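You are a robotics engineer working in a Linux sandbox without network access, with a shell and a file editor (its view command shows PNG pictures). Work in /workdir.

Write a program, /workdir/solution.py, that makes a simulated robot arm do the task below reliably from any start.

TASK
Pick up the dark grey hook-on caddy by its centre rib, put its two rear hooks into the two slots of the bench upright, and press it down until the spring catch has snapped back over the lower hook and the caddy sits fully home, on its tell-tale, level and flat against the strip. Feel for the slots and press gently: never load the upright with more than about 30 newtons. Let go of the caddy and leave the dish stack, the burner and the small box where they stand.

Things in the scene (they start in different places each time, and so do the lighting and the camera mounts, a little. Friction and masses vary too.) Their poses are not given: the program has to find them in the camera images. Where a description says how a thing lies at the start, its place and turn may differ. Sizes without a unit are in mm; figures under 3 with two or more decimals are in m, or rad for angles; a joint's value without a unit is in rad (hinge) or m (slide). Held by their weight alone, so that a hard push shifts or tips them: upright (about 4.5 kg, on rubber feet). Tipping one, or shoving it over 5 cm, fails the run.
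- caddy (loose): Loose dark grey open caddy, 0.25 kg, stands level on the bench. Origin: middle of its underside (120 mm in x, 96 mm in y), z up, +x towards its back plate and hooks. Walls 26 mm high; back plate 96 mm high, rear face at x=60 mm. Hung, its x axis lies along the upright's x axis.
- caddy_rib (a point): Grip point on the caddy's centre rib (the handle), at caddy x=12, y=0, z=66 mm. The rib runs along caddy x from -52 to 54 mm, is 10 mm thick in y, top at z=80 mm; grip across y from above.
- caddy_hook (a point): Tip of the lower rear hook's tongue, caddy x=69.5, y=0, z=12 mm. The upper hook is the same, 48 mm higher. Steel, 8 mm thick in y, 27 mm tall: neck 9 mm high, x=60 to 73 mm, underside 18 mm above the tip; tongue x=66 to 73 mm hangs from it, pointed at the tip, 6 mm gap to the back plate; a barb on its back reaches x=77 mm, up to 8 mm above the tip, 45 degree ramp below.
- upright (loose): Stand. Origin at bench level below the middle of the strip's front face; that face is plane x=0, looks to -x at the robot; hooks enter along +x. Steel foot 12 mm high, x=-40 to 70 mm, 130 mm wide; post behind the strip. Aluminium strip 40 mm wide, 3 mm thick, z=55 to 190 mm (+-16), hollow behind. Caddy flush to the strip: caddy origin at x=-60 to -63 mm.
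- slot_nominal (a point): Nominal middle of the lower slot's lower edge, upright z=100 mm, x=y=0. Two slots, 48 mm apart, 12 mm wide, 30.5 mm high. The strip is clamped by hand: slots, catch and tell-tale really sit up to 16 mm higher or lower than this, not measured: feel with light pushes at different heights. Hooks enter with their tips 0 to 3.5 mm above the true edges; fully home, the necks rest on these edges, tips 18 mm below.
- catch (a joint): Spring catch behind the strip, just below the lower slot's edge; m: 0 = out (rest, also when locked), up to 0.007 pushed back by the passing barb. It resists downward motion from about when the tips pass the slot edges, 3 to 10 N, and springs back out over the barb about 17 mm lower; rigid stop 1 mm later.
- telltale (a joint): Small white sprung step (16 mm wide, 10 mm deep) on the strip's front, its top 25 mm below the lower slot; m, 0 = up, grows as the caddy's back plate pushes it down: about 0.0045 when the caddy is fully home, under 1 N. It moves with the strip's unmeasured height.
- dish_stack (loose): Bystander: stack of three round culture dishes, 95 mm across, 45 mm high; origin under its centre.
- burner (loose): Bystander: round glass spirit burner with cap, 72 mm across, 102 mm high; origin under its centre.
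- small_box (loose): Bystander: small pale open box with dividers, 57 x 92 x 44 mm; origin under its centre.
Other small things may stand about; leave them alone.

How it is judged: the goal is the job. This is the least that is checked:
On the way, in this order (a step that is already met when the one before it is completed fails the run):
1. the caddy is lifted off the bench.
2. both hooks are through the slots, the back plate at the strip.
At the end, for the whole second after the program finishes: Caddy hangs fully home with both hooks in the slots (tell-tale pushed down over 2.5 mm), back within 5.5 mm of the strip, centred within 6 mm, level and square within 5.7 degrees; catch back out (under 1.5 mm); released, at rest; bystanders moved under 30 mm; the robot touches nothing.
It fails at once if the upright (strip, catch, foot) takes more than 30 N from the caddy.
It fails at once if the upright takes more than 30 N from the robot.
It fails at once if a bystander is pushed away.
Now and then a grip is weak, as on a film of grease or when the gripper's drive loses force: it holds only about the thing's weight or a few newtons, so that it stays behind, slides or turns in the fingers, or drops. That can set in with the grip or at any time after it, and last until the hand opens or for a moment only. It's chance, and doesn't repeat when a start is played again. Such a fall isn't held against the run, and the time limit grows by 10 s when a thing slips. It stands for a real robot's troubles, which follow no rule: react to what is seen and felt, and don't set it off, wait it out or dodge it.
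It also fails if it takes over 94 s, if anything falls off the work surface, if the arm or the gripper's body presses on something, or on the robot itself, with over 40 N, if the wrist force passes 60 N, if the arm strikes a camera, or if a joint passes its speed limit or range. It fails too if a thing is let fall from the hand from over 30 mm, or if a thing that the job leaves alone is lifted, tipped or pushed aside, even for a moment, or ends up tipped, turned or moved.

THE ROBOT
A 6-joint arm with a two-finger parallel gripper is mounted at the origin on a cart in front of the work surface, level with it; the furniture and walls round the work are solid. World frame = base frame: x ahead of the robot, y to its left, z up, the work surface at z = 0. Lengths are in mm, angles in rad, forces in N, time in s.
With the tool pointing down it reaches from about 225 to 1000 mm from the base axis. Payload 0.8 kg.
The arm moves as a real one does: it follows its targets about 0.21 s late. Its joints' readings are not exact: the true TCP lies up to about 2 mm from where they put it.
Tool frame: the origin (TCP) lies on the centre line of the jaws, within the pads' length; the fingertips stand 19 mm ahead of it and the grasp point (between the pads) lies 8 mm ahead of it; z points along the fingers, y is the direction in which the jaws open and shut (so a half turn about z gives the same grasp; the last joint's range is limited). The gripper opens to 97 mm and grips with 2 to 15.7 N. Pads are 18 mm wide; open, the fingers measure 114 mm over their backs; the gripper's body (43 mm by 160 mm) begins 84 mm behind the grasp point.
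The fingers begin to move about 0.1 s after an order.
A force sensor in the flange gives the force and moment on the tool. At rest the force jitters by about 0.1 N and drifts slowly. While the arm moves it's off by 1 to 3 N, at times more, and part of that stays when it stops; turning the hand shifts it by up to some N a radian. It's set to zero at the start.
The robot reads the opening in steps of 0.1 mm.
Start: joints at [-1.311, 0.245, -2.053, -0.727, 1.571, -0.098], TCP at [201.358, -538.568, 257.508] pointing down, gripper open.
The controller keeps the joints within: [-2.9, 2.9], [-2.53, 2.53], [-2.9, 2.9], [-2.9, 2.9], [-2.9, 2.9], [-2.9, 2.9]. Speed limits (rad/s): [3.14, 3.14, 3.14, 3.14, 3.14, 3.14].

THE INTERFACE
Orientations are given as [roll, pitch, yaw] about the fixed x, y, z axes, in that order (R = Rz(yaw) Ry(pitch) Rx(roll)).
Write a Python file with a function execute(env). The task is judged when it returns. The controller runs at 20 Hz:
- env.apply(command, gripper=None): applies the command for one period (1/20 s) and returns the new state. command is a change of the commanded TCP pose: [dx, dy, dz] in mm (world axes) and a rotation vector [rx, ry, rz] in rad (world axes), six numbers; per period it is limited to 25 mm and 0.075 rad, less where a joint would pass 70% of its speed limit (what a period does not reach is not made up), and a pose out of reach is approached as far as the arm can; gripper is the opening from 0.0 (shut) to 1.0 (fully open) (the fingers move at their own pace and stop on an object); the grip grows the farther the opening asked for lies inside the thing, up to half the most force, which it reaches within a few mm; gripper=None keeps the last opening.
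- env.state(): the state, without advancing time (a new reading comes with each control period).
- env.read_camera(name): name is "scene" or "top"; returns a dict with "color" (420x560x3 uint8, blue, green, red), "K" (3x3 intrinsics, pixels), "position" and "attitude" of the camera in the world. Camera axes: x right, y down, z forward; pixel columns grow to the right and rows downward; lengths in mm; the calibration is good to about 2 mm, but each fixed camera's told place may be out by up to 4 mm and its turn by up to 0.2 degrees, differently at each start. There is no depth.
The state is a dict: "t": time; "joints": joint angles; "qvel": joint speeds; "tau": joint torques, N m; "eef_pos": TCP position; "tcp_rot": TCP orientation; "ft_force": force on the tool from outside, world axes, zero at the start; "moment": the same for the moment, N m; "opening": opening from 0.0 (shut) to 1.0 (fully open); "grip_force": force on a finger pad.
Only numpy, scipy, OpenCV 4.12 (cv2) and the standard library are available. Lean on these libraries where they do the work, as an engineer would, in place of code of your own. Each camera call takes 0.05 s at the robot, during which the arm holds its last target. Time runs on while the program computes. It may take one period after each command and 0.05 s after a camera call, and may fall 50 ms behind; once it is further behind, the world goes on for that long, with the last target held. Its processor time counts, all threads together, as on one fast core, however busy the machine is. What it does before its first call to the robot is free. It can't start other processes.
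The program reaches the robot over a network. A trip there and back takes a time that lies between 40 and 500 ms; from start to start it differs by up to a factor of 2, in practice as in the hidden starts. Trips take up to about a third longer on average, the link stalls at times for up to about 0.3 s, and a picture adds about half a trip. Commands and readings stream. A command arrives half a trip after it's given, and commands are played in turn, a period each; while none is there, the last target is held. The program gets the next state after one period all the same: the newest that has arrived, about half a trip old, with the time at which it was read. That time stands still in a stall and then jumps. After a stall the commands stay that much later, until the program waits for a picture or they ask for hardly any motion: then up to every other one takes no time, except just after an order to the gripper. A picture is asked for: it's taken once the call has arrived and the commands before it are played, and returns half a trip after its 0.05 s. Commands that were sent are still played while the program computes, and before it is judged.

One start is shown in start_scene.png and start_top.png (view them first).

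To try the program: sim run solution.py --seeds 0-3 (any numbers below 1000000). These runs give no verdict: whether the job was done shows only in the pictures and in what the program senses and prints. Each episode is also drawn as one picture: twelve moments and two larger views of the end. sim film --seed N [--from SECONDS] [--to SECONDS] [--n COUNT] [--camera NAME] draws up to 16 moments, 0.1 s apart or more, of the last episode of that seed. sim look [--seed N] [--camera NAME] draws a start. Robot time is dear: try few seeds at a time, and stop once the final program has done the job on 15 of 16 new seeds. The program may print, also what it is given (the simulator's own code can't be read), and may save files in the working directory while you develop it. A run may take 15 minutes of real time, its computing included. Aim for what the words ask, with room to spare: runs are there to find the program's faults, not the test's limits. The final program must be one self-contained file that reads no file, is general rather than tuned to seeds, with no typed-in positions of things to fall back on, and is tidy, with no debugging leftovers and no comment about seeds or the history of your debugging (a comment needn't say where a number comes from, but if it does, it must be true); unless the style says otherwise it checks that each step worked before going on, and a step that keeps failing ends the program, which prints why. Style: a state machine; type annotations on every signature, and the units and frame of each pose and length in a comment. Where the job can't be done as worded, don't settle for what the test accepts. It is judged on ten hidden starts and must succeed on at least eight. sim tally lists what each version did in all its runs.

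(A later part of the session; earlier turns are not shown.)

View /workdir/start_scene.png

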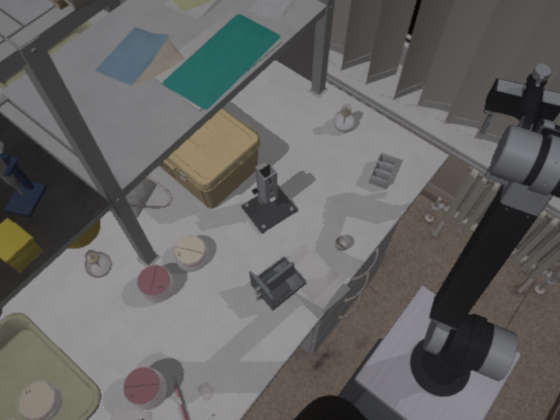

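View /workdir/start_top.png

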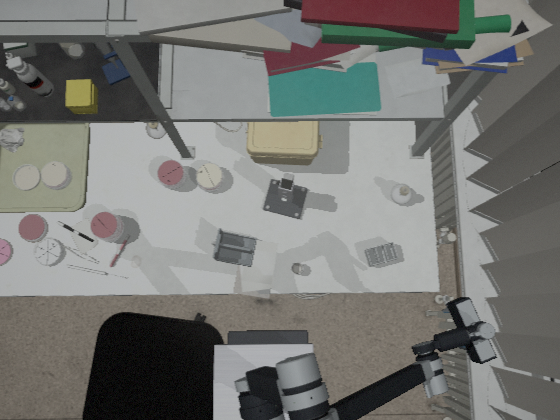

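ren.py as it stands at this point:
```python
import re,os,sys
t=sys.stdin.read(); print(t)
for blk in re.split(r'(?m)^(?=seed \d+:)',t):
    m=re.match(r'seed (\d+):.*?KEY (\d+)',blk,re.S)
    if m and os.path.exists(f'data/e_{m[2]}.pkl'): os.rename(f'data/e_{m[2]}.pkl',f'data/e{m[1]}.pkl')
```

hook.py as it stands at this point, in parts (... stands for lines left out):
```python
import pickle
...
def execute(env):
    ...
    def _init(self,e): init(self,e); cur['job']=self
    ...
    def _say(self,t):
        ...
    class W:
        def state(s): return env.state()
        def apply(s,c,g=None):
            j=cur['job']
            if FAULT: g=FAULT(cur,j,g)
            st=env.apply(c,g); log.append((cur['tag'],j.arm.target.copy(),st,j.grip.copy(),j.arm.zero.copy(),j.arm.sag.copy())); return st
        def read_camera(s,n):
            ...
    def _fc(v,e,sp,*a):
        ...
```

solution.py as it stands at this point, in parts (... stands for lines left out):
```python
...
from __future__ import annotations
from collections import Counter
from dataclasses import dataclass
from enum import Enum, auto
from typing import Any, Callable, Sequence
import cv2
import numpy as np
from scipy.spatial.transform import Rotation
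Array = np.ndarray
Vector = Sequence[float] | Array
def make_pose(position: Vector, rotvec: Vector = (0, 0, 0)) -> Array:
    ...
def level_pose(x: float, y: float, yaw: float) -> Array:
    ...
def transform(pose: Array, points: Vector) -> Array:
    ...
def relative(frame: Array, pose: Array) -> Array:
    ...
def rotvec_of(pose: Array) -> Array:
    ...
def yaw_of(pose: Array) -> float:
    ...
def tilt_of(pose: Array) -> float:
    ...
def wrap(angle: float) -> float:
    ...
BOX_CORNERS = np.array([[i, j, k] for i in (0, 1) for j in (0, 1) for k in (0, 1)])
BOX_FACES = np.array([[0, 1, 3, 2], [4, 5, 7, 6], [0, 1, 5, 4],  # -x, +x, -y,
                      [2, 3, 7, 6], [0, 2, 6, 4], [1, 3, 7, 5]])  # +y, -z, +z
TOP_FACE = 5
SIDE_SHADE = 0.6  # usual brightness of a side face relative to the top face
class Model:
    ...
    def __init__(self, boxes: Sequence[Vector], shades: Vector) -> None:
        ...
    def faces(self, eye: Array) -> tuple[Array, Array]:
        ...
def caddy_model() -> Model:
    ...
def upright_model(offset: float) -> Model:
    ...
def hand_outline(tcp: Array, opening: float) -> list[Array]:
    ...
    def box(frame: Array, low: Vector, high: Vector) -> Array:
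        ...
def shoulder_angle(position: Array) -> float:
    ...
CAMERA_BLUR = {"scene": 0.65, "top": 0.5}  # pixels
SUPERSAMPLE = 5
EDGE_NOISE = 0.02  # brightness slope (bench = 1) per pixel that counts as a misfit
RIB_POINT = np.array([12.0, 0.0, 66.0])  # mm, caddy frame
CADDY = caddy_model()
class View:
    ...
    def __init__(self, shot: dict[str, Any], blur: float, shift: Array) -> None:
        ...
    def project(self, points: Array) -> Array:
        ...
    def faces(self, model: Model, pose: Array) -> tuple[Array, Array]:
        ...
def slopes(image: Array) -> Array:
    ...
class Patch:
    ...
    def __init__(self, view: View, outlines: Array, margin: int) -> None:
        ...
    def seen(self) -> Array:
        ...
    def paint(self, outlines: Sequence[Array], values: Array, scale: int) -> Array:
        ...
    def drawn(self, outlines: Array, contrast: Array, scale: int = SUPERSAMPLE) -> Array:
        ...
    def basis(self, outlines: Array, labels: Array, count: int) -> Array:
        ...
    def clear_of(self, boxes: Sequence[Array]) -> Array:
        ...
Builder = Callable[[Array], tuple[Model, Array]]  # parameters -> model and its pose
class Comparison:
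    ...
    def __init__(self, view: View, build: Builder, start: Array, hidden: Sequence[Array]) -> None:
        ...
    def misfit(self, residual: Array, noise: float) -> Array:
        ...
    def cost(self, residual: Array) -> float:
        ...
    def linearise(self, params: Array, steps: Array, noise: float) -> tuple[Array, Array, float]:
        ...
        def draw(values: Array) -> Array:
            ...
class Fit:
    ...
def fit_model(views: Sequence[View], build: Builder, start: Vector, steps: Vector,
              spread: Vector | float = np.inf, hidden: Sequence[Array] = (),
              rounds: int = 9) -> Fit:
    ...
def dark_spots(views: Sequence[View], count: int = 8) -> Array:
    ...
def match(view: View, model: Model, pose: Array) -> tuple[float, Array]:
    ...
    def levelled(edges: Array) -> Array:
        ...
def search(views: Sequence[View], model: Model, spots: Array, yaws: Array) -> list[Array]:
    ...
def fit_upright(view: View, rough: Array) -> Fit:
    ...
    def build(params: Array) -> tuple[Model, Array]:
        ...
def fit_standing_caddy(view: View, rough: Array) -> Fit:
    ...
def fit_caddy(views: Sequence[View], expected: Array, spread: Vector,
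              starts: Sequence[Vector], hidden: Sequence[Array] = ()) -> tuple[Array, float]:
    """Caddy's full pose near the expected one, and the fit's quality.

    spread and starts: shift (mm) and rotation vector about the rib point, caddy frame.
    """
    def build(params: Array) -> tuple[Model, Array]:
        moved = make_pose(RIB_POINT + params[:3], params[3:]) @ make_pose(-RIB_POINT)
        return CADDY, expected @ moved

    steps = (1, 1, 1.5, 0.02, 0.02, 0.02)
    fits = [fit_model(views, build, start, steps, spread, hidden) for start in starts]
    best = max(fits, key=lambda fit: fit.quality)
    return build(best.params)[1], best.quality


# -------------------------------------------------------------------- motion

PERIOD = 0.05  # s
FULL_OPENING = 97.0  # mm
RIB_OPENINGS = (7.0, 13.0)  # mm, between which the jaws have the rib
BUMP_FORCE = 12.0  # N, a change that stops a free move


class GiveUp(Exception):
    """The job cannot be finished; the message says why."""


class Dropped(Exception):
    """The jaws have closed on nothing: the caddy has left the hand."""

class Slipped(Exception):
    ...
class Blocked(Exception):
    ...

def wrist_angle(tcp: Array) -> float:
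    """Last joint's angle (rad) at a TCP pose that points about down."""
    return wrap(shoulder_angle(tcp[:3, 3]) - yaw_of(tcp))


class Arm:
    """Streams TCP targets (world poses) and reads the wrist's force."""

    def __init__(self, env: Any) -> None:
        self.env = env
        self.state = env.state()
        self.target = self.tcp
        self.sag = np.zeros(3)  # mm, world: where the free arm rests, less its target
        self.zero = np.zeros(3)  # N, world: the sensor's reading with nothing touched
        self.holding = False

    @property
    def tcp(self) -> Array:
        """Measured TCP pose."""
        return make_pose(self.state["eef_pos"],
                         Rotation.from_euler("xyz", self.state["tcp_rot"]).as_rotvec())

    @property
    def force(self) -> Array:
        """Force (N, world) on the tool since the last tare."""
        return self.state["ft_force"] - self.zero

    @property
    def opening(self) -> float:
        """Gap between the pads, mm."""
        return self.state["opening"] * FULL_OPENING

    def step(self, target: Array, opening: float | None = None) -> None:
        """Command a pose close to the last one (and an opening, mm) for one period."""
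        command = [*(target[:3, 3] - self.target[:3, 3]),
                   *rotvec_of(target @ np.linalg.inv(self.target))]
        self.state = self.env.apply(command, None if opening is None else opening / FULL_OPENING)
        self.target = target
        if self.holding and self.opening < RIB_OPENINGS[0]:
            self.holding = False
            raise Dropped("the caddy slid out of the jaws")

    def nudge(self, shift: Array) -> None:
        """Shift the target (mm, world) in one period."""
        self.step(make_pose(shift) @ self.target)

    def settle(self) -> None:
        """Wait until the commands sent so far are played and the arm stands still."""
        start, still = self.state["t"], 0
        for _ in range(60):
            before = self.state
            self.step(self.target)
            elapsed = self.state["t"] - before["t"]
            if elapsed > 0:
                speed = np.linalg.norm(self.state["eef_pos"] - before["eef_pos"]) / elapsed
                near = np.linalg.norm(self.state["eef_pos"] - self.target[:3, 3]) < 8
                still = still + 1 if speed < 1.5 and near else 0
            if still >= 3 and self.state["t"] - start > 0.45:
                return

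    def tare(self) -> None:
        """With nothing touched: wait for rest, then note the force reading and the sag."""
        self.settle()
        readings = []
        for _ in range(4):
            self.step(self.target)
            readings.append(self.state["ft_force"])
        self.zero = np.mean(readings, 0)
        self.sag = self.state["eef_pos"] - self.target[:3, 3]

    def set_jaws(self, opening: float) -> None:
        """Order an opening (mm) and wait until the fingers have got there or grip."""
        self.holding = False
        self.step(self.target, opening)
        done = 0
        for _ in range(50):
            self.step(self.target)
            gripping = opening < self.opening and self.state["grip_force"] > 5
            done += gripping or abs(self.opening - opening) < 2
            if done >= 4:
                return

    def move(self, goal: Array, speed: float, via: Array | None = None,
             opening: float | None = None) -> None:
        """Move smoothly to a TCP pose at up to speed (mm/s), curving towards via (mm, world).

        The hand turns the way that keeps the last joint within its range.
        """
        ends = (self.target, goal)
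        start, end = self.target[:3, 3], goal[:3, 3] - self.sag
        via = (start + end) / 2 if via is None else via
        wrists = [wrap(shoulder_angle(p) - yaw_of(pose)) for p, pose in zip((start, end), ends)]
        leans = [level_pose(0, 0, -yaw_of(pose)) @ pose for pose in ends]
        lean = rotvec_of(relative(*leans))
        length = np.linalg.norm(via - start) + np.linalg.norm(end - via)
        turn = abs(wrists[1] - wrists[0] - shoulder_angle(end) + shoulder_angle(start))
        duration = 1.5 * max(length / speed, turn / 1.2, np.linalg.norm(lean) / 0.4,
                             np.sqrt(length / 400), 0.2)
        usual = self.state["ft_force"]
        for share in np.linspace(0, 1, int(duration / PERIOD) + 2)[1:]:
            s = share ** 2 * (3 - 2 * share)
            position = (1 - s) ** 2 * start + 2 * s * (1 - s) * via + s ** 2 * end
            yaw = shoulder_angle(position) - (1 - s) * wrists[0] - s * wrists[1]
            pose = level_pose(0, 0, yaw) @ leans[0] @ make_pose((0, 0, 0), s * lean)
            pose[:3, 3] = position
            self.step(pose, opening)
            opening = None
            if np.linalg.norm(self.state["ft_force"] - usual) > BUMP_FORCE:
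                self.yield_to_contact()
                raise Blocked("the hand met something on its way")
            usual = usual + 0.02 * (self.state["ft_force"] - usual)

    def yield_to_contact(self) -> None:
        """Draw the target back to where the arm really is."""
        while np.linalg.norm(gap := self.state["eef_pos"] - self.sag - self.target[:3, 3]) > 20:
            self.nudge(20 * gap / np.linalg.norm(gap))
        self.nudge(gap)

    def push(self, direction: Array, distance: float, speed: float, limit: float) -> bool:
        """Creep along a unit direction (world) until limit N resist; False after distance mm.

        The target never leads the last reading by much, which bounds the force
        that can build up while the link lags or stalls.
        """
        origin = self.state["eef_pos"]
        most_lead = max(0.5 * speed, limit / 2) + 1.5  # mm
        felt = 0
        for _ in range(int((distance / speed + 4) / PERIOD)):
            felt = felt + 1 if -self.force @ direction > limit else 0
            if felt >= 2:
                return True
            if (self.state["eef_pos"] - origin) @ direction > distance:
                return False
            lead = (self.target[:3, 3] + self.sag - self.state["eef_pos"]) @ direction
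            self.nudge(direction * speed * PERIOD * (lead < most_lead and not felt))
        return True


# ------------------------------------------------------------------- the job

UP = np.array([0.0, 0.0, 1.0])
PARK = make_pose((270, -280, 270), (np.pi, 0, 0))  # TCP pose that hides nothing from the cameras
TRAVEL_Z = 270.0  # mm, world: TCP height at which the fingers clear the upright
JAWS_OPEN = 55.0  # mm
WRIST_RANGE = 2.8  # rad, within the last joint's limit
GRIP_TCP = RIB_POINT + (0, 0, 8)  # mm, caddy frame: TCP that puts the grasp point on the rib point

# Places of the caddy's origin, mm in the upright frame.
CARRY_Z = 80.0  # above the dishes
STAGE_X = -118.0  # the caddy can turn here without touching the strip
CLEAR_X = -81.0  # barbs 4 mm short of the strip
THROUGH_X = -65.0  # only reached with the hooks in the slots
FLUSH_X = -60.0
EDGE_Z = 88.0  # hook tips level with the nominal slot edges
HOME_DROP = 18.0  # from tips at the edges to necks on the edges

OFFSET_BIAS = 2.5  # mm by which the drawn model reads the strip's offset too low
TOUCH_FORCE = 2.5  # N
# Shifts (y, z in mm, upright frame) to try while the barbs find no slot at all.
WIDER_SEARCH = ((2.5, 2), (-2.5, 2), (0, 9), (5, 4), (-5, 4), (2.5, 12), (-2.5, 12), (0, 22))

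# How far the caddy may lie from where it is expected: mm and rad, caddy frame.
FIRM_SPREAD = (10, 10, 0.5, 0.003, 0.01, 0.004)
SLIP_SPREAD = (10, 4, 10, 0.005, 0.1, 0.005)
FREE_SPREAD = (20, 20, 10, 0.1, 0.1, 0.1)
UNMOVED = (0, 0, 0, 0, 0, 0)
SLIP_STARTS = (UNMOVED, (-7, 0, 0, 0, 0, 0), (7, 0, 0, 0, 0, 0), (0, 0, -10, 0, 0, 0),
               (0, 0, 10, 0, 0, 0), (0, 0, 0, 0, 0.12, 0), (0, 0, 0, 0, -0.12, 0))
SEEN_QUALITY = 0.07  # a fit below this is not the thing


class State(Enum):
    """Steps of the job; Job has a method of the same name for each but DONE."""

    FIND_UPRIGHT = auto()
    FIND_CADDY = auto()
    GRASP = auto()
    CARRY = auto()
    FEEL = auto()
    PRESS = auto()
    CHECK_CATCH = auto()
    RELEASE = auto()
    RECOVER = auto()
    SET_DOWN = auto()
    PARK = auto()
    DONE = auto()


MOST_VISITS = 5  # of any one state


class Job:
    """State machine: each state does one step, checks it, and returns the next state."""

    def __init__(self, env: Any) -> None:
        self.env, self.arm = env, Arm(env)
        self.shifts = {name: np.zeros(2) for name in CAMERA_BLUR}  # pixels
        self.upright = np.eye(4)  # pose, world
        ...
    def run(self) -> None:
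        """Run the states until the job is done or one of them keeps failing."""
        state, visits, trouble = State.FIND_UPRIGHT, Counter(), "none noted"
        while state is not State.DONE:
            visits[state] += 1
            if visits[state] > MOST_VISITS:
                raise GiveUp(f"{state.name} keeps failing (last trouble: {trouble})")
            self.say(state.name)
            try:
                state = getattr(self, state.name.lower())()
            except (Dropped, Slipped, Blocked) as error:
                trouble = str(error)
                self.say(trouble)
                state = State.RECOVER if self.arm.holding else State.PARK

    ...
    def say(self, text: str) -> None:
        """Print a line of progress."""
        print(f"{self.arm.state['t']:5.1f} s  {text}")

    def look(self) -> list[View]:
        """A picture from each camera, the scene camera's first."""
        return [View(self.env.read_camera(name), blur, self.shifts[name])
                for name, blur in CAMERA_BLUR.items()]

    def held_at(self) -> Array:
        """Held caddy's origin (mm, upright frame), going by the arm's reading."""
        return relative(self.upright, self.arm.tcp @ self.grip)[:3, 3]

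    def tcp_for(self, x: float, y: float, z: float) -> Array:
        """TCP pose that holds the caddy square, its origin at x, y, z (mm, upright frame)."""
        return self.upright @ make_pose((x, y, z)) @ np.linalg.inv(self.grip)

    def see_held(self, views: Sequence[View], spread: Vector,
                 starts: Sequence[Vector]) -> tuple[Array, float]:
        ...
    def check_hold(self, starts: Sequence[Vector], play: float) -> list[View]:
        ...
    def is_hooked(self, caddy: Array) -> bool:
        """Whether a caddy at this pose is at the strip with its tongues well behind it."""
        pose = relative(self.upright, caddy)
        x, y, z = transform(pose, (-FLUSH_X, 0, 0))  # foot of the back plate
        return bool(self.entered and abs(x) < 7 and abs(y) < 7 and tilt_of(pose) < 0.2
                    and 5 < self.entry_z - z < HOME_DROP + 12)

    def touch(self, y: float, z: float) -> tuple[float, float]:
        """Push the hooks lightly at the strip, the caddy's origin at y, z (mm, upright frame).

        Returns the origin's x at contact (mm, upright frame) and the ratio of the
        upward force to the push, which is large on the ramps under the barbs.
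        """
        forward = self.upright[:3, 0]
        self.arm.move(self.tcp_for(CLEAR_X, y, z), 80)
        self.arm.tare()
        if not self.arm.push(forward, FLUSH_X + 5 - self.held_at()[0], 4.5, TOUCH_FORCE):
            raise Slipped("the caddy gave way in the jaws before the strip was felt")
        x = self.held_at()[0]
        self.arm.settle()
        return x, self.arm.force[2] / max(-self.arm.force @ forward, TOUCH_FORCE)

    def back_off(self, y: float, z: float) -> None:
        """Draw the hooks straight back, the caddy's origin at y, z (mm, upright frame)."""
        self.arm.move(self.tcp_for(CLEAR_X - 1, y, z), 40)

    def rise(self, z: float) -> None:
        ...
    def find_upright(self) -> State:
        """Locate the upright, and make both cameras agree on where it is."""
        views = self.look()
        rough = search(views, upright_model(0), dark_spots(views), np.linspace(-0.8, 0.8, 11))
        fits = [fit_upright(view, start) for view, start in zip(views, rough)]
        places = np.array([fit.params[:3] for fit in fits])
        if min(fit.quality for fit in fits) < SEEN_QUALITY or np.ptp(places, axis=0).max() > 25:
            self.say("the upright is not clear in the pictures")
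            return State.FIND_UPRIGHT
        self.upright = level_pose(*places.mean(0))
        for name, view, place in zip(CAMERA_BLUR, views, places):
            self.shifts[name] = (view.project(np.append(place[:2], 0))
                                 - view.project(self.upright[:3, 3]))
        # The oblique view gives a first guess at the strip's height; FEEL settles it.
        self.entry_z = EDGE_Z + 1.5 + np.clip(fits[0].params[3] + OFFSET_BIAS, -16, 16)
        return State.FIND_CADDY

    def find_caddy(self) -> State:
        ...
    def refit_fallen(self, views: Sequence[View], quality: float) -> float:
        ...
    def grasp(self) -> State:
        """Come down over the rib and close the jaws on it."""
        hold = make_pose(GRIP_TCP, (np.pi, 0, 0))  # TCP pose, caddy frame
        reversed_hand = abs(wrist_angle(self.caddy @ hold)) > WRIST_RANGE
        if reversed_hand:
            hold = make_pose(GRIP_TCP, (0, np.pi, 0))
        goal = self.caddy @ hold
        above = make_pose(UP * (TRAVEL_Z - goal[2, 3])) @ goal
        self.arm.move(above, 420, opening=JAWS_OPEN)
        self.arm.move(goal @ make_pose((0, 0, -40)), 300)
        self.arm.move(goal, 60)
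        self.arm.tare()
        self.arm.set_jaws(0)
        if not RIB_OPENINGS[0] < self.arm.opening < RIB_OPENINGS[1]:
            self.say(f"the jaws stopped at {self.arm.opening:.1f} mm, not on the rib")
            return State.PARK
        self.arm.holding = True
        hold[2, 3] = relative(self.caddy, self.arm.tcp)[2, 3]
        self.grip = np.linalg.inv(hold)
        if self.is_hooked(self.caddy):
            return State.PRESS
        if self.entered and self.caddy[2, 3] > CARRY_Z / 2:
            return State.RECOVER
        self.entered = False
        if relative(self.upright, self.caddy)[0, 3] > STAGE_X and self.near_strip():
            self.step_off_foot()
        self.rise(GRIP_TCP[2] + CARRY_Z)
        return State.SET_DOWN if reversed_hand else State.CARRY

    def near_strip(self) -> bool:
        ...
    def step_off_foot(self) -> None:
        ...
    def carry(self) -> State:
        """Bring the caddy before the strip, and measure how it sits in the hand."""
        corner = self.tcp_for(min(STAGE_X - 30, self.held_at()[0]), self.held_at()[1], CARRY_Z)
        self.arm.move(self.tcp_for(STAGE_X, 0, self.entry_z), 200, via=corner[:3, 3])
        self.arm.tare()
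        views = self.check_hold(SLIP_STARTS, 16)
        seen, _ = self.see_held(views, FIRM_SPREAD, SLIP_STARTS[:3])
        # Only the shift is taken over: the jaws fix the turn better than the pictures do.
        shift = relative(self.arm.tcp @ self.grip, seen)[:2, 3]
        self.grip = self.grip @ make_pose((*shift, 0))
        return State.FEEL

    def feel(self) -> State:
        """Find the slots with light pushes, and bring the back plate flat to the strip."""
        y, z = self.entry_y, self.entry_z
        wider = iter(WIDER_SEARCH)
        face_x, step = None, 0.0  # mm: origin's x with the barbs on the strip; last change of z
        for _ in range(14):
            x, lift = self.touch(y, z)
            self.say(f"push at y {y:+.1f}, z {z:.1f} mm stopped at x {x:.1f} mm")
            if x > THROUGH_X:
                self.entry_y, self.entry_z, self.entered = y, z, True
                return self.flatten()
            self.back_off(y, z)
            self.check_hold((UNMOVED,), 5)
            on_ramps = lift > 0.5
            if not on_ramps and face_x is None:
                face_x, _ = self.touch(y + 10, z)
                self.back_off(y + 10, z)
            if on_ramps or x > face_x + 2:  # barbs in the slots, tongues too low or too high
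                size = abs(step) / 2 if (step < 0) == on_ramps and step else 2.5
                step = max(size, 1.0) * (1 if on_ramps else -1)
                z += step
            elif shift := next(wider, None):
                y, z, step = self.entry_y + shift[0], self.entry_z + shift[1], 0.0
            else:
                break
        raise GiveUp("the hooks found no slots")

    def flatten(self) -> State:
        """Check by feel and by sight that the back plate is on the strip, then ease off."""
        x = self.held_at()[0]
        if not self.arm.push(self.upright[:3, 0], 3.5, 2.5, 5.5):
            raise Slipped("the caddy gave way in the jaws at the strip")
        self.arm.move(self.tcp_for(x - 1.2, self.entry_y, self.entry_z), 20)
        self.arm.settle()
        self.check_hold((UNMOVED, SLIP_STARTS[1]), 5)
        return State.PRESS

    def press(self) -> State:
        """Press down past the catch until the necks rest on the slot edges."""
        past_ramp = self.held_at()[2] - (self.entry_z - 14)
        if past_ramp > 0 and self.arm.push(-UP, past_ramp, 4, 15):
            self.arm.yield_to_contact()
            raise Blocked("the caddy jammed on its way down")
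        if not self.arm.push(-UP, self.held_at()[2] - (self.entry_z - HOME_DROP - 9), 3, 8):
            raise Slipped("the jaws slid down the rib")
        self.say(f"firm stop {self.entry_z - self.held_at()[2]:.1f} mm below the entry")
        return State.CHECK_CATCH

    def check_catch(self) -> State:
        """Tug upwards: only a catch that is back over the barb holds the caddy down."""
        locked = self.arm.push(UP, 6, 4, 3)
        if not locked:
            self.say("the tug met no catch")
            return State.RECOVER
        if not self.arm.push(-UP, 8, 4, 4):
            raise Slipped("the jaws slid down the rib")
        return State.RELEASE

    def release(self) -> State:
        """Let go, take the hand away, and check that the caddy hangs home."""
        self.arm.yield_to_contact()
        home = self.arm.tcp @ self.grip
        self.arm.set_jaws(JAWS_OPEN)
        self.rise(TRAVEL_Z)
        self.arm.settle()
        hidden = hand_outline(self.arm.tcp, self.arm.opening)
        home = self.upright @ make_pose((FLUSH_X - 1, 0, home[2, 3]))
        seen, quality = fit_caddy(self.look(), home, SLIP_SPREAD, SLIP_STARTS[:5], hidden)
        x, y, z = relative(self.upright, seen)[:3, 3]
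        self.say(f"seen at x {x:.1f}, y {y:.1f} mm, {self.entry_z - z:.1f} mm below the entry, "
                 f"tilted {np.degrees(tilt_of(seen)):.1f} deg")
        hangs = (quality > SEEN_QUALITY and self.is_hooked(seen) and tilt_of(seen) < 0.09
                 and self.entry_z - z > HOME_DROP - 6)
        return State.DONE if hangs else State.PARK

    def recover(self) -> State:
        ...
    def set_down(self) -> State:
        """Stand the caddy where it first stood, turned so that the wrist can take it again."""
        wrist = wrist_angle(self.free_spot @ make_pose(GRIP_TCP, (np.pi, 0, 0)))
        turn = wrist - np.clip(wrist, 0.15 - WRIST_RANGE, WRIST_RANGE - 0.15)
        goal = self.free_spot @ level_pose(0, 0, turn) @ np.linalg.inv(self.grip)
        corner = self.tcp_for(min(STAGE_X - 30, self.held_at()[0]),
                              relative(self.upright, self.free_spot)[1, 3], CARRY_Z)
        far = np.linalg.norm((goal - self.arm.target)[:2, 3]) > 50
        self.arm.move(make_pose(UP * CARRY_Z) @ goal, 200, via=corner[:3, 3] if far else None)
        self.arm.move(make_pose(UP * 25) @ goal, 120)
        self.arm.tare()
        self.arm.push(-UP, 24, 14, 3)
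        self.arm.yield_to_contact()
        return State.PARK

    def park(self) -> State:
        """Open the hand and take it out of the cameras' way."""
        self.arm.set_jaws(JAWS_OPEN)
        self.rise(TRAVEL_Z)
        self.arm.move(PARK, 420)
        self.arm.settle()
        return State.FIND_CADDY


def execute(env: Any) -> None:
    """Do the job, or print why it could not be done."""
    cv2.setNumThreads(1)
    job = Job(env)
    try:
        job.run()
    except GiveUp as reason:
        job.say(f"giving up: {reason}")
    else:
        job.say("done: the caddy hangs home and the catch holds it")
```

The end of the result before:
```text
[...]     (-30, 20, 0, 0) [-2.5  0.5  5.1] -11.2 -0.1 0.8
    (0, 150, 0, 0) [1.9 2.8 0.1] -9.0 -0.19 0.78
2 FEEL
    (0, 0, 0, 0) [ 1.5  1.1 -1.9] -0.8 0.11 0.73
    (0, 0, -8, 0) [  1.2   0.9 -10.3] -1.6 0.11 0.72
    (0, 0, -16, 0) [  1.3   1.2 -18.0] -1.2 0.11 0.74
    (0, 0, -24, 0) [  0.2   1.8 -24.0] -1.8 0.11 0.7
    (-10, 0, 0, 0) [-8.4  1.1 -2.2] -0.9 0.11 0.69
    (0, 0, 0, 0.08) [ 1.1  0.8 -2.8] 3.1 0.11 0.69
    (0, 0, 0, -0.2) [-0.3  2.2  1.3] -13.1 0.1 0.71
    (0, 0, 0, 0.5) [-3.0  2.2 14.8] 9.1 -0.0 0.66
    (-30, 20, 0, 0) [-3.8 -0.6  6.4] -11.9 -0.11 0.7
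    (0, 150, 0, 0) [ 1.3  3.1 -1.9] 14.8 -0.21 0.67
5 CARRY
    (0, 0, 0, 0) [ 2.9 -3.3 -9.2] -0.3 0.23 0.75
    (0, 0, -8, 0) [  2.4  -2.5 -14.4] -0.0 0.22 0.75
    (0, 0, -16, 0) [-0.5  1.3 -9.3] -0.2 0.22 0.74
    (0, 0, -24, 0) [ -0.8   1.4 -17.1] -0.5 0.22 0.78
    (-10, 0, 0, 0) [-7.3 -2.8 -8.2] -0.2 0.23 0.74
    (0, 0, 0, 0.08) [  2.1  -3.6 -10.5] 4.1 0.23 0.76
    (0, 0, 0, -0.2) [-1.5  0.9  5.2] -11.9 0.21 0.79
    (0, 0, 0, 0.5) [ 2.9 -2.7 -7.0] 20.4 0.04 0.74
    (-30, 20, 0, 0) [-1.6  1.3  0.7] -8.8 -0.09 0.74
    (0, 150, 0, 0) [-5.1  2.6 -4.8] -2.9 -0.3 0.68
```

```bash
cd /workdir; cat > part2.py <<'E'


# -------------------------------------------------------------------- motion

PERIOD = 0.05  # s
FULL_OPENING = 97.0  # mm
RIB_OPENINGS = (7.0, 13.0)  # mm, between which the jaws have the rib
BUMP_FORCE = 12.0  # N against the motion that stops a free move


class GiveUp(Exception):
    """The job cannot be finished; the message says why."""


class Trouble(Exception):
    """A step went wrong in a way that a new grip may cure; the message says how."""


def wrist_angle(tcp: Array) -> float:
    """Last joint's angle (rad) at a TCP pose that points about down."""
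    return wrap(shoulder_angle(tcp[:3, 3]) - yaw_of(tcp))


class Arm:
    """Streams TCP targets (world poses) and reads the wrist's force."""

    def __init__(self, env: Any) -> None:
        self.env = env
        self.state = env.state()
        self.target = self.tcp
        self.zero = np.zeros(3)  # N, world: the sensor's reading at the last tare
        self.drift = np.zeros(3)  # N, world: its smoothed reading during free moves
        self.holding = False

    @property
    def position(self) -> Array:
        """Measured TCP position (mm, world)."""
        return np.array(self.state["eef_pos"])

    @property
    def tcp(self) -> Array:
        """Measured TCP pose."""
        attitude = Rotation.from_euler("xyz", self.state["tcp_rot"])
        return make_pose(self.position, attitude.as_rotvec())

    @property
    def force(self) -> Array:
        """Force (N, world) on the tool since the last tare."""
        return self.state["ft_force"] - self.zero

    @property
    def opening(self) -> float:
        """Gap between the pads, mm."""
        return self.state["opening"] * FULL_OPENING

    def step(self, target: Array, opening: float | None = None) -> None:
        """Command a pose close to the last one (and an opening, mm) for one period."""
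        command = [*(target[:3, 3] - self.target[:3, 3]),
                   *rotvec_of(target @ np.linalg.inv(self.target))]
        self.state = self.env.apply(command, None if opening is None else opening / FULL_OPENING)
        self.target = target
        if self.holding and self.opening < RIB_OPENINGS[0]:
            self.holding = False
            raise Trouble("the caddy slid out of the jaws")

    def nudge(self, shift: Array) -> None:
        """Shift the target (mm, world) in one period."""
        self.step(make_pose(shift) @ self.target)

    def settle(self) -> None:
        """Wait until the commands sent so far are played and the arm stands still."""
        start, still = self.state["t"], 0
        for _ in range(50):
            time, place = self.state["t"], self.position
            self.step(self.target)
            if self.state["t"] > time:
                speed = np.linalg.norm(self.position - place) / (self.state["t"] - time)
                near = np.linalg.norm(self.position - self.target[:3, 3]) < 8
                still = still + 1 if speed < 1.5 and near else 0
            if still >= 3 and self.state["t"] - start > 0.45:
                return

    def tare(self) -> None:
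        """With nothing touched: wait for rest, then zero the force."""
        self.settle()
        readings = []
        for _ in range(4):
            self.step(self.target)
            readings.append(self.state["ft_force"])
        self.zero = self.drift = np.mean(readings, 0)

    def resync(self) -> None:
        """At rest after a long free move: take the measured position as the target's."""
        self.target = make_pose(self.position - self.target[:3, 3]) @ self.target

    def set_jaws(self, opening: float) -> None:
        """Order an opening (mm) and wait until the fingers have got there or grip."""
        self.holding = False
        closing, done = opening < self.opening, 0
        self.step(self.target, opening)
        for _ in range(30):
            self.step(self.target)
            done += abs(self.opening - opening) < 2 or closing and self.state["grip_force"] > 5
            if done >= (4 if closing else 1):
                return

    def move(self, goal: Array, speed: float, via: Array | None = None,
             opening: float | None = None) -> None:
        """Move smoothly to a TCP pose at up to speed (mm/s), curving towards via (mm, world).

        The hand turns the way that keeps the last joint within its range.
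        """
        start, end = self.target[:3, 3], goal[:3, 3]
        via = (start + end) / 2 if via is None else via
        wrists = [wrist_angle(pose) for pose in (self.target, goal)]
        leans = [level_pose(0, 0, -yaw_of(pose)) @ pose for pose in (self.target, goal)]
        lean = rotvec_of(relative(*leans))
        length = np.linalg.norm(via - start) + np.linalg.norm(end - via)
        duration = 1.5 * max(length / speed, abs(wrists[1] - wrists[0]) / 1.5,
                             np.linalg.norm(lean) / 0.4, np.sqrt(length / 400), 0.2)
        for share in np.linspace(0, 1, int(duration / PERIOD) + 2)[1:]:
            s = share ** 2 * (3 - 2 * share)
            position = (1 - s) ** 2 * start + 2 * s * (1 - s) * via + s ** 2 * end
            yaw = shoulder_angle(position) - (1 - s) * wrists[0] - s * wrists[1]
            pose = level_pose(0, 0, yaw) @ leans[0] @ make_pose((0, 0, 0), s * lean)
            pose[:3, 3] = position
            self.step(pose, opening)
            opening = None
            surprise, heading = self.state["ft_force"] - self.drift, position - self.position
            if -surprise @ heading > BUMP_FORCE * np.linalg.norm(heading):
                self.give_way()
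                raise Trouble("the hand met something on its way")
            self.drift = self.drift + 0.08 * surprise

    def give_way(self) -> None:
        """Draw the target back to where the arm really is."""
        gap = self.position - self.target[:3, 3]
        count = int(np.linalg.norm(gap) / 15) + 1
        for _ in range(count):
            self.nudge(gap / count)

    def push(self, direction: Array, distance: float, speed: float, limit: float) -> bool:
        """Creep along a unit direction (world) until limit N resist; False after distance mm.

        The target waits while the link stalls, so that no force builds up unseen.
        """
        origin, felt, stale = self.position, 0, 0
        for _ in range(int(((distance + 12) / speed + 2) / PERIOD)):
            resistance, time = -self.force @ direction, self.state["t"]
            felt = felt + 1 if resistance > limit else 0
            if felt >= 2:
                return True
            if (self.position - origin) @ direction > distance:
                break
            if felt or stale >= 2:
                self.step(self.target)
            else:  # a load left from the opposite push is taken off faster
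                self.nudge(direction * speed * PERIOD * (2 if resistance < -4 else 1))
            stale = 0 if self.state["t"] > time else stale + 1
        return False


# ------------------------------------------------------------------- the job

UP = np.array([0.0, 0.0, 1.0])
PARK_POSE = make_pose((270, -280, 270), (np.pi, 0, 0))  # TCP, out of the cameras' way
TRAVEL_Z = 270.0  # mm, world: TCP height at which the fingers clear the upright
HOVER = 52.0  # mm above the grip, at which the fingers clear the caddy's back plate
JAWS_OPEN = 55.0  # mm
WRIST_RANGE = 2.82  # rad, within the last joint's limit
# TCP poses in the caddy frame that put the grasp point on the rib point.
HOLD = make_pose(RIB_POINT + 8 * UP, (np.pi, 0, 0))
REVERSED_HOLD = make_pose(RIB_POINT + 8 * UP, (0, np.pi, 0))

# Places of the caddy's origin, mm in the upright frame.
CARRY_Z = 80.0  # above the dishes
STAGE_X = -118.0  # the caddy can turn here without touching the strip
CLEAR_X = -81.0  # barbs 4 mm short of the strip
THROUGH_X = -66.0  # only reached with the hooks in the slots
FLUSH_X = -60.0
EDGE_Z = 88.0  # hook tips level with the nominal slot edges
HOME_DROP = 19.5  # from the middle of the entry window to the necks on the edges

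OFFSET_BIAS = 3.0  # mm by which the drawn model reads the strip's offset too low
TOUCH_FORCE = 2.5  # N
# Shifts (y, z in mm, upright frame) to try while the barbs find no slot at all.
WIDER_SEARCH = ((2.5, 3), (-2.5, 3), (1, 10), (4.5, 8), (-2.5, 12), (-5, 4), (0, 22))

# How far the caddy may lie from where it is expected, and where fits start from:
# shift (mm) and rotation vector (rad), caddy frame.
FIRM_SPREAD = (10, 10, 0.5, 0.003, 0.01, 0.004)
SLIP_SPREAD = (10, 4, 10, 0.005, 0.1, 0.005)
FREE_SPREAD = (20, 20, 10, 0.1, 0.1, 0.1)
UNMOVED = [(0, 0, 0, 0, 0, 0)]
SHIFTED = UNMOVED + [(x, y, 0, 0, 0, 0) for x, y in ((-7, 0), (7, 0), (0, -5), (0, 5))]
SLIPPED = SHIFTED + [(0, 0, -18, 0, 0, 0), (0, 0, 12, 0, 0, 0),
                     (0, 0, 0, 0, 0.14, 0), (0, 0, 0, 0, -0.14, 0)]
LEANING = UNMOVED + [(0, 0, 7, roll, pitch, 0)
                     for roll, pitch in ((0, -0.12), (0, 0.12), (0.12, 0), (-0.12, 0))]
SEEN_QUALITY = 0.1  # a fit below this is not the thing
GLIMPSED_QUALITY = 0.04  # the same, with the hand hiding part of it


class State(Enum):
    """Steps of the job; Job has a method of the same name for each but DONE."""

    FIND_UPRIGHT = auto()
    FIND_CADDY = auto()
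    GRASP = auto()
    CARRY = auto()
    FEEL = auto()
    PRESS = auto()
    CHECK_CATCH = auto()
    RELEASE = auto()
    RECOVER = auto()
    SET_DOWN = auto()
    LET_GO = auto()
    PARK = auto()
    DONE = auto()


MOST_VISITS = 5  # of any one state


class Job:
    """State machine: each state does one step, checks it, and returns the next state."""

    def __init__(self, env: Any) -> None:
        self.env, self.arm = env, Arm(env)
        self.shifts = {name: np.zeros(2) for name in CAMERA_BLUR}  # pixels
        self.upright = np.eye(4)  # pose, world
        self.caddy = np.eye(4)  # pose, world, at which it was last known to rest
        self.free_spot: Array | None = None  # pose, world, at which it first stood
        self.grip = np.eye(4)  # its pose in the tool frame
        self.entry_y = 0.0  # mm, upright frame: its origin when the hooks fit the slots
        self.entry_z = 0.0
        self.entered = False  # the hooks have gone through the slots and may still be there
        self.leeway = 1.0  # factor on what the pictures may show without counting as a slip
        self.trouble = "none"

    def run(self) -> None:
        """Run the states until the job is done or one of them keeps failing."""
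        state, visits = State.FIND_UPRIGHT, Counter()
        while state is not State.DONE:
            visits[state] += 1
            if visits[state] > MOST_VISITS:
                raise GiveUp(f"{state.name} came up too often; last trouble: {self.trouble}")
            self.say(state.name)
            try:
                state = getattr(self, state.name.lower())()
            except Trouble as error:
                state = self.retry(str(error), State.RECOVER if self.arm.holding else State.PARK)

    # Helpers

    def say(self, text: str) -> None:
        """Print a line of progress."""
        print(f"{self.env.state()['t']:5.1f} s  {text}")

    def retry(self, trouble: str, state: State) -> State:
        """Note what went wrong on the way to the state that deals with it."""
        self.trouble = trouble
        self.say(trouble)
        return state

    def look(self) -> list[View]:
        """A picture from each camera, the scene camera's first."""
        return [View(self.env.read_camera(name), blur, self.shifts[name])
                for name, blur in CAMERA_BLUR.items()]

    def glimpse(self, views: Sequence[View], expected: Array, spread: Vector,
                starts: Sequence[Vector]) -> Array | None:
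        """Pose of the caddy, partly hidden by the hand, if it is near the expected one."""
        hidden = hand_outline(self.arm.tcp, self.arm.opening)
        pose, quality = fit_caddy(views, expected, spread, starts, hidden)
        return pose if quality > GLIMPSED_QUALITY else None

    def held(self) -> Array:
        """Held caddy's pose, going by the arm's reading."""
        return self.arm.tcp @ self.grip

    def held_at(self) -> Array:
        """Held caddy's origin (mm, upright frame), going by the arm's reading."""
        return relative(self.upright, self.held())[:3, 3]

    def near_strip(self) -> bool:
        """Whether the held caddy is too close to the strip to be lifted or turned freely."""
        return bool(np.linalg.norm(self.held_at()[:2]) < -STAGE_X - 10)

    def tcp_for(self, x: float, y: float, z: float) -> Array:
        """TCP pose that holds the caddy square, its origin at x, y, z (mm, upright frame)."""
        return self.upright @ make_pose((x, y, z)) @ np.linalg.inv(self.grip)

    def lane(self, caddy: Array) -> Array:
        """Corner (TCP, mm, world) that keeps a carry between this pose and the strip clear."""
        x, y, _ = relative(self.upright, caddy)[:3, 3]
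        return self.tcp_for(min(x, STAGE_X - 30), y, CARRY_Z)[:3, 3]

    def rise(self, height: float) -> None:
        """Take the TCP straight up by a height (mm)."""
        self.arm.move(make_pose(height * UP) @ self.arm.target, 250)

    def check_hold(self, views: Sequence[View], starts: Sequence[Vector], play: float) -> None:
        """Raise Trouble unless the caddy is seen in the grip, within play mm along the rib."""
        seen = self.glimpse(views, self.held(), SLIP_SPREAD, starts)
        if seen is None:
            raise Trouble("the caddy is not seen where the hand should hold it")
        moved = relative(self.held(), seen)
        along, _, up = transform(moved, RIB_POINT) - RIB_POINT
        if max(abs(along) / play, abs(up) / 13, tilt_of(moved) / 0.06) > self.leeway:
            self.leeway += 0.3
            raise Trouble(f"the caddy has moved in the jaws: {along:.0f} mm along, "
                          f"{up:.0f} mm up, {np.degrees(tilt_of(moved)):.0f} deg")

    def is_hooked(self, caddy: Array) -> bool:
        """Whether a caddy at this pose is at the strip with its tongues well behind it."""
        pose = relative(self.upright, caddy)
        x, y, z = transform(pose, (-FLUSH_X, 0, 0))  # foot of the back plate
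        return bool(self.entered and abs(x) < 7 and abs(y) < 7 and tilt_of(pose) < 0.2
                    and 6 < self.entry_z - z < HOME_DROP + 12)

    def touch(self, y: float, z: float) -> tuple[float, bool]:
        """Push the hooks lightly at the strip, the caddy's origin at y, z (mm, upright frame).

        Returns the origin's x at contact (mm, upright frame), and whether the contact
        pushes upwards, as the ramps under the barbs do on the slot edges.
        """
        forward = self.upright[:3, 0]
        self.arm.move(self.tcp_for(CLEAR_X, y, z), 80)
        self.arm.tare()
        if not self.arm.push(forward, FLUSH_X + 5 - self.held_at()[0], 4, TOUCH_FORCE):
            raise Trouble("the caddy gave way in the jaws before the strip was felt")
        x = self.held_at()[0]
        self.arm.settle()
        return x, self.arm.force[2] > 0.45 * max(-self.arm.force @ forward, TOUCH_FORCE)

    def back_off(self, y: float, z: float) -> None:
        """Draw the hooks straight back, the caddy's origin at y, z (mm, upright frame)."""
        self.arm.move(self.tcp_for(CLEAR_X - 3, y, z), 40)

    # States on the way to the goal

    def find_upright(self) -> State:
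        """Locate the upright, and make both cameras agree on where it is."""
        views = self.look()
        rough = search(views, upright_model(0), dark_spots(views), np.linspace(-0.8, 0.8, 11))
        fits = [fit_upright(view, start) for view, start in zip(views, rough)]
        places = np.array([fit.params[:3] for fit in fits])
        if min(fit.quality for fit in fits) < SEEN_QUALITY or np.ptp(places, axis=0).max() > 25:
            return self.retry("the upright is not clear in the pictures", State.FIND_UPRIGHT)
        self.upright = level_pose(*places.mean(0))
        for name, view, place in zip(CAMERA_BLUR, views, places):
            self.shifts[name] = (view.project(np.append(place[:2], 0))
                                 - view.project(self.upright[:3, 3]))
        # The oblique view gives a first guess at the strip's height; FEEL settles it.
        self.entry_z = EDGE_Z + 1.5 + np.clip(fits[0].params[3] + OFFSET_BIAS, -16, 16)
        return State.FIND_CADDY

    def find_caddy(self) -> State:
        """Locate the caddy: standing on the bench or, after trouble, askew or on the strip."""
        views = self.look()
        rough = search(views, CADDY, dark_spots(views), np.linspace(-np.pi, np.pi, 31)[1:])
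        fits = [fit_standing_caddy(view, start) for view, start in zip(views, rough)]
        pose = level_pose(*np.mean([fit.params for fit in fits], 0))
        quality = np.mean([fit.quality for fit in fits])
        if self.free_spot is not None:
            others = [fit_caddy(views, pose, FREE_SPREAD, LEANING)]
            if self.entered:
                hung = self.upright @ make_pose((FLUSH_X - 1, 0, self.entry_z - HOME_DROP))
                others.append(fit_caddy(views, hung, SLIP_SPREAD, SLIPPED))
            other = max(others, key=lambda fit: fit[1])
            if tilt_of(other[0]) > 0.04 or other[0][2, 3] > 10:
                pose, quality = other
        if quality < SEEN_QUALITY:
            return self.retry("no caddy is seen standing or hanging", State.FIND_CADDY)
        self.caddy = pose
        if self.free_spot is None:
            self.free_spot = pose
        return State.GRASP

    def grasp(self) -> State:
        """Come down over the rib, close the jaws on it, and lift a caddy that is not hung."""
        at_slots = self.entered and self.caddy[2, 3] > 35
        hooked = self.is_hooked(self.caddy)
        if at_slots:  # hold it square, whatever its play in the slots
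            x, _, z = transform(relative(self.upright, self.caddy), RIB_POINT) - RIB_POINT
            self.caddy = self.upright @ make_pose((x, self.entry_y, z))
        must_turn = abs(wrist_angle(self.caddy @ HOLD)) > WRIST_RANGE
        hold = (REVERSED_HOLD if must_turn else HOLD).copy()
        goal = self.caddy @ hold
        if np.linalg.norm((goal - self.arm.target)[:2, 3]) > 40:
            self.arm.move(make_pose((TRAVEL_Z - goal[2, 3]) * UP) @ goal, 420, opening=JAWS_OPEN)
        self.arm.move(goal @ make_pose((0, 0, -HOVER)), 300)
        self.arm.move(goal, 90)
        self.arm.tare()
        self.arm.resync()
        self.arm.set_jaws(0)
        if not RIB_OPENINGS[0] < self.arm.opening < RIB_OPENINGS[1]:
            raise Trouble(f"the jaws stopped at {self.arm.opening:.1f} mm, not on the rib")
        self.arm.holding = True
        hold[2, 3] = relative(self.caddy, self.arm.tcp)[2, 3]
        self.grip = np.linalg.inv(hold)
        if at_slots:
            return State.PRESS if hooked or self.held_at()[2] < self.entry_z + 4 else State.RECOVER
        self.entered = False
        if self.near_strip():  # it fell there: get it out from under the tell-tale first
            lift, away = 12 * UP, self.upright[:3, 0] * (STAGE_X - self.held_at()[0])
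            self.arm.move(make_pose(lift + away) @ self.arm.target, 60, self.arm.position + lift)
        self.rise(CARRY_Z - self.held()[2, 3])
        return State.SET_DOWN if must_turn else State.CARRY

    def carry(self) -> State:
        """Bring the caddy before the strip, and measure how it sits in the hand."""
        via = None if self.held_at()[0] < STAGE_X + 20 > 0 else self.lane(self.held())
        self.arm.move(self.tcp_for(STAGE_X, 0, self.entry_z), 220, via)
        self.arm.settle()
        views = self.look()
        self.check_hold(views, SLIPPED, 16)
        seen = self.glimpse(views, self.held(), FIRM_SPREAD, SHIFTED)
        if seen is None:
            raise Trouble("the caddy does not sit square in the jaws")
        along, across, _ = relative(self.held(), seen)[:3, 3]
        self.grip = self.grip @ make_pose((along, 0, 0))
        # The jaws centre the rib, so an offset across it is the cameras' error against the arm.
        before = self.upright[:3, 3]
        self.upright = self.upright @ make_pose((0, -across, 0))
        for name, view in zip(CAMERA_BLUR, views):
            self.shifts[name] = (self.shifts[name] + view.project(before)
                                 - view.project(self.upright[:3, 3]))
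        return State.FEEL

    def feel(self) -> State:
        """Find the slots with light pushes, and bring the back plate flat to the strip."""
        y, z = self.entry_y, self.entry_z
        wider = iter(WIDER_SEARCH)
        face_x, step = None, 0.0  # mm: origin's x with the barbs on the strip; last change of z
        for _ in range(14):
            x, on_ramps = self.touch(y, z)
            self.say(f"push at y {y:+.1f}, z {z:.1f} mm stopped at x {x:.1f} mm")
            if x > THROUGH_X:
                return self.flatten(x, y, z)
            self.back_off(y, z)
            self.arm.settle()
            self.check_hold(self.look(), UNMOVED, 5)
            if not on_ramps and face_x is None:
                face_x, _ = self.touch(y + 10, z)
                self.back_off(y + 10, z)
            if on_ramps or x > face_x + 2:  # barbs in the slots, tongues too low or too high
                size = max(abs(step) / 2, 1.0) if step and (step < 0) == on_ramps else 2.5
                step = size if on_ramps else -size
                z += step
            elif shift := next(wider, None):
                y, z, step = self.entry_y + shift[0], self.entry_z + shift[1], 0.0
            else:
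                break
        self.arm.move(self.tcp_for(STAGE_X, y, z), 80)
        raise Trouble("the hooks found no slots")

    def flatten(self, x: float, y: float, z: float) -> State:
        """Check that the back plate is on the strip, the origin at x, y, z (mm, upright frame)."""
        if not self.arm.push(self.upright[:3, 0], 3.5, 2.5, 5.5):
            raise Trouble("the caddy gave way in the jaws at the strip")
        self.arm.move(self.tcp_for(x - 2, y, z), 20)
        self.check_hold(self.look(), SHIFTED[:2], 5)
        self.entry_y, self.entry_z, self.entered = y, z, True
        return State.PRESS

    def press(self) -> State:
        """Press down past the catch until the necks rest on the slot edges."""
        def depth() -> float:
            return self.entry_z - self.held_at()[2]  # mm below the entry

        # Only the catch's ramp needs much force; past it, a light stop is the necks'.
        stopped = depth() < 13 and self.arm.push(-UP, 13 - depth(), 4.5, 14)
        if not stopped and not self.arm.push(-UP, HOME_DROP + 9 - depth(), 3.5, 7):
            raise Trouble("the jaws slid down the rib")
        self.say(f"firm stop {depth():.1f} mm below the entry")
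        if depth() < 9:
            raise Trouble("the caddy jammed on its way down")
        return State.CHECK_CATCH

    def check_catch(self) -> State:
        """Tug upwards, which only a locked catch resists, then seat the caddy again."""
        if not self.arm.push(UP, 9, 4, 3.5):
            raise Trouble("a tug met no catch")
        if not self.arm.push(-UP, 12, 4, 5):
            raise Trouble("the jaws slid down the rib")
        return State.RELEASE

    def release(self) -> State:
        """Let go, take the hand away, and check that the caddy hangs home."""
        self.arm.give_way()
        home = self.upright @ make_pose((FLUSH_X - 1, self.entry_y, self.held_at()[2]))
        self.arm.set_jaws(JAWS_OPEN)
        self.rise(TRAVEL_Z - self.arm.target[2, 3])
        self.arm.settle()
        seen = self.glimpse(self.look(), home, SLIP_SPREAD, SHIFTED)
        if seen is None or not self.is_hooked(seen) or tilt_of(seen) > 0.09:
            raise Trouble("the released caddy is not seen hanging level")
        return State.DONE

    # States that get a new grip

    def recover(self) -> State:
        """After trouble with the caddy in the hand, get it to where letting go is safe."""
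        self.arm.give_way()
        self.arm.settle()
        if not self.near_strip():
            return State.SET_DOWN
        if self.entered:
            seen = self.glimpse(self.look(), self.held(), SLIP_SPREAD, SLIPPED)
            self.caddy = self.held() if seen is None else seen
            if self.is_hooked(self.caddy):
                return State.LET_GO
            below = self.entry_z - self.held_at()[2]
            if below > 0 and self.arm.push(UP, below, 8, 7):  # the hooks do not come out
                self.arm.give_way()
                return State.LET_GO
            self.arm.give_way()
        self.arm.move(self.tcp_for(STAGE_X, *self.held_at()[1:]), 40)
        self.entered = False
        return State.SET_DOWN

    def set_down(self) -> State:
        """Stand the caddy where it first stood, turned so that the wrist can take it again."""
        wrist, most = wrist_angle(self.free_spot @ HOLD), WRIST_RANGE - 0.12
        self.caddy = self.free_spot @ level_pose(0, 0, wrist - np.clip(wrist, -most, most))
        goal = self.caddy @ np.linalg.inv(self.grip)
        far = np.linalg.norm((goal - self.arm.target)[:2, 3]) > 50
        self.arm.move(make_pose(CARRY_Z * UP) @ goal, 220, self.lane(self.caddy) if far else None)
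        self.arm.move(make_pose(25 * UP) @ goal, 150)
        self.arm.tare()
        self.arm.push(-UP, 22, 20, 2)  # a caddy that hangs low lands early
        self.arm.settle()
        self.arm.push(-UP, 8, 5, 2)
        self.arm.give_way()
        return State.LET_GO

    def let_go(self) -> State:
        """Open the hand over the resting caddy, and look where exactly it is."""
        self.arm.set_jaws(JAWS_OPEN)
        self.rise((self.caddy @ HOLD)[2, 3] + HOVER - self.arm.target[2, 3])
        self.arm.settle()
        spread = SLIP_SPREAD if self.entered else FIRM_SPREAD
        seen = self.glimpse(self.look(), self.caddy, spread, SLIPPED)
        if seen is None:
            return self.retry("the caddy is not where it was let go", State.PARK)
        self.caddy = seen if self.entered else level_pose(*seen[:2, 3], yaw_of(seen))
        return State.GRASP

    def park(self) -> State:
        """Open the hand and take it out of the cameras' way."""
        self.arm.set_jaws(JAWS_OPEN)
        self.rise(TRAVEL_Z - self.arm.target[2, 3])
        self.arm.move(PARK_POSE, 420)
        self.arm.settle()
        return State.FIND_CADDY


def execute(env: Any) -> None:
    """Do the job, or print why it could not be done."""
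    cv2.setNumThreads(1)
    job = Job(env)
    try:
        job.run()
    except GiveUp as reason:
        job.say(f"giving up: {reason}")
    else:
        job.say("done: the caddy hangs home and the catch holds it")
E
python3 - <<'E'
s=open('part2.py').read()
s=s.replace('''        via = None if self.held_at()[0] < STAGE_X + 20 > 0 else self.lane(self.held())
        self.arm.move(self.tcp_for(STAGE_X, 0, self.entry_z), 220, via)
''','''        self.arm.move(self.tcp_for(STAGE_X, 0, self.entry_z), 220, self.lane(self.held()))
''')
s=s.replace("State.PRESS if hooked or self.held_at()[2] < self.entry_z + 4 else State.RECOVER","State.PRESS").replace("        hooked = self.is_hooked(self.caddy)\n","")
open('part2.py','w').write(s)
E
sed -i 's/,j.arm.sag.copy()/,np.zeros(3)/' hook.py
cat > mk.sh <<'E'
cat part1.py part2.py > solution.py; cat solution.py hook.py > dev.py
E
sh mk.sh; sim run dev.py --seeds 0,1,3,5 | python3 ren.py
```

```text
seed 0: ran (57.81 s, 4.38 s of it while the program computed)
  peaks (forces smoothed over 0.04 s; joint_speed as a share of its limit): {'wrist_N': 17.38, 'joint_speed': 0.48}
  printed:
      0.0 s  FIND_UPRIGHT
      1.4 s  FIND_CADDY
      3.0 s  GRASP
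     10.6 s  SET_DOWN
     15.3 s  LET_GO
          fit [-1.5 -3.  -0.3] [0.1 0.2 0.1] 0.33
     19.1 s  GRASP
     25.8 s  CARRY
          fit [-5.5  1.7  2. ] [-0.2 -1.4  0.3] 0.14
          fit [-4.4  1.1  0.1] [-0.1 -0.4  0.2] 0.14
     32.8 s  FEEL
     41.1 s  push at y +0.0, z 100.3 mm stopped at x -60.7 mm
          fit [-0.5  0.6  0.3] [-0.1 -0.9  0.1] 0.1
     42.4 s  PRESS
     48.4 s  firm stop 20.1 mm below the entry
     48.4 s  CHECK_CATCH
     52.4 s  RELEASE
          fit [-2.   0.7 -0.3] [-0.3 -1.   0.4] 0.08
     56.3 s  done: the caddy hangs home and the catch holds it
    KEY 2633589
seed 1: ran (39.37 s, 3.62 s of it while the program computed)
  peaks (forces smoothed over 0.04 s; joint_speed as a share of its limit): {'wrist_N': 15.32, 'joint_speed': 0.46}
  printed:
      0.0 s  FIND_UPRIGHT
      1.3 s  FIND_CADDY
      2.8 s  GRASP
      9.8 s  CARRY
          fit [ 5.9  4.5 -1.2] [-0.2 -0.2  0.4] 0.12
          fit [5.7 5.2 0.2] [-0.1 -0.3  0.3] 0.13
     15.6 s  FEEL
     23.6 s  push at y +0.0, z 84.8 mm stopped at x -60.0 mm
          fit [-1.6  2.6  4.2] [-0.1 -1.4  0.3] 0.06
     24.7 s  PRESS
     30.8 s  firm stop 20.6 mm below the entry
     30.8 s  CHECK_CATCH
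     34.3 s  RELEASE
          fit [-2.3  2.8  4. ] [-0.4 -2.3  0.6] 0.08
     38.0 s  done: the caddy hangs home and the catch holds it
    KEY 2656086
seed 3: stopped at 94.01 s: out of time (94.01 s, 7.19 s of it while the program computed)
  peaks (forces smoothed over 0.04 s; joint_speed as a share of its limit): {'wrist_N': 16.31, 'joint_speed': 0.47}
  printed:
      0.0 s  FIND_UPRIGHT
      1.3 s  FIND_CADDY
      2.8 s  GRASP
     10.1 s  CARRY
          fit [ 1.3 -1.2  1.2] [0.  0.7 0.2] 0.07
          fit [ 1.4 -1.6  0.1] [0.  0.6 0.2] 0.06
     16.6 s  FEEL
     24.2 s  push at y +0.0, z 76.4 mm stopped at x -61.3 mm
          fit [ 2.5 -0.2 -1.9] [ 0.1  1.7 -0.2] 0.01
     25.4 s  the caddy is not seen where the hand should hold it
     25.4 s  RECOVER
     28.1 s  SET_DOWN
     35.8 s  LET_GO
          fit [-3.3  1.  -0.4] [ 0.  -0.   0.6] 0.17
     39.2 s  GRASP
     42.9 s  CARRY
          fit [1.  0.5 2.5] [-0.1 -0.2  0.2] 0.07
          fit [ 1.4 -0.2  0.5] [ 0.  -0.1  0.1] 0.07
     49.1 s  FEEL
     57.0 s  push at y +0.0, z 76.4 mm stopped at x -61.1 mm
          fit [0.9 0.8 0.6] [-0.1  0.4  0. ] 0.01
     58.2 s  the caddy is not seen where the hand should hold it
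     58.2 s  RECOVER
     60.9 s  SET_DOWN
     69.2 s  LET_GO
          fit [-3.4  0.7 -0.4] [0.  0.  0.6] 0.17
     72.9 s  GRASP
     76.6 s  CARRY
          fit [1.1 0.6 1.5] [-0.1 -0.4  0.2] 0.07
          fit [1.6 0.2 0.2] [-0.   0.1  0.1] 0.07
     82.6 s  FEEL
     90.8 s  push at y +0.0, z 76.4 mm stopped at x -61.3 mm
          fit [1.2 0.6 0.2] [-0.1  0.4  0. ] 0.01
     92.1 s  the caddy is not seen where the hand should hold it
     92.1 s  RECOVER
    KEY 2656103
seed 5: stopped at 94.01 s: out of time (94.01 s, 9.6 s of it while the program computed)
  peaks (forces smoothed over 0.04 s; joint_speed as a share of its limit): {'wrist_N': 18.63, 'joint_speed': 0.4}
  printed:
      0.0 s  FIND_UPRIGHT
      1.3 s  FIND_CADDY
      2.7 s  GRASP
     10.0 s  CARRY
          fit [  2.9  -4.1 -16.5] [ 0.1 -0.7  0.2] 0.24
     14.3 s  the caddy has moved in the jaws: 3 mm along, -17 mm up, 1 deg
     14.3 s  RECOVER
     14.9 s  SET_DOWN
     21.1 s  LET_GO
          fit [ 2.7  0.9 -0.1] [-0.1 -1.6 -0.1] -0.09
     24.4 s  the caddy is not where it was let go
     24.4 s  PARK
     28.7 s  FIND_CADDY
          fit [-0.4  0.2 -4.2] [-0.3 -0.2  0. ] 0.45
     30.6 s  GRASP
     36.9 s  CARRY
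          fit [  3.3  -4.  -16. ] [ 0.1 -0.6  0.3] 0.24
          fit [-1.  -0.1  0.2] [-0.  -0.2  0.3] 0.22
     41.9 s  FEEL
     45.9 s  push at y +0.0, z 74.4 mm stopped at x -75.9 mm
          fit [-0.6  0.4 -1.8] [ 0.3 -1.8  0.2] 0.18
     60.0 s  push at y +2.5, z 77.4 mm stopped at x -75.8 mm
          fit [  5.5  -4.1 -19.7] [-0.1 -1.   0.4] 0.21
     61.9 s  the caddy has moved in the jaws: 6 mm along, -20 mm up, 1 deg
     61.9 s  RECOVER
     63.8 s  SET_DOWN
     70.0 s  LET_GO
          fit [2.8 0.3 0.1] [-0.1 -1.5 -0.1] -0.1
     73.3 s  the caddy is not where it was let go
     73.3 s  PARK
     77.8 s  FIND_CADDY
          fit [-0.3  0.3 -3.8] [-0.3 -0.1 -0.1] 0.45
     79.7 s  GRASP
     86.0 s  CARRY
          fit [  2.8  -3.8 -15.8] [ 0.1 -0.9  0.2] 0.24
          fit [-1.5  0.1  0.2] [ 0.  -0.5  0.2] 0.22
     90.8 s  FEEL
    KEY 2411794
seed 0 drawn, picture: /workdir/pics/film_42_0.png
seed 1 drawn, picture: /workdir/pics/film_42_1.png
seed 3 drawn, picture: /workdir/pics/film_42_3.png
seed 5 drawn, picture: /workdir/pics/film_42_5.png
4 run
```

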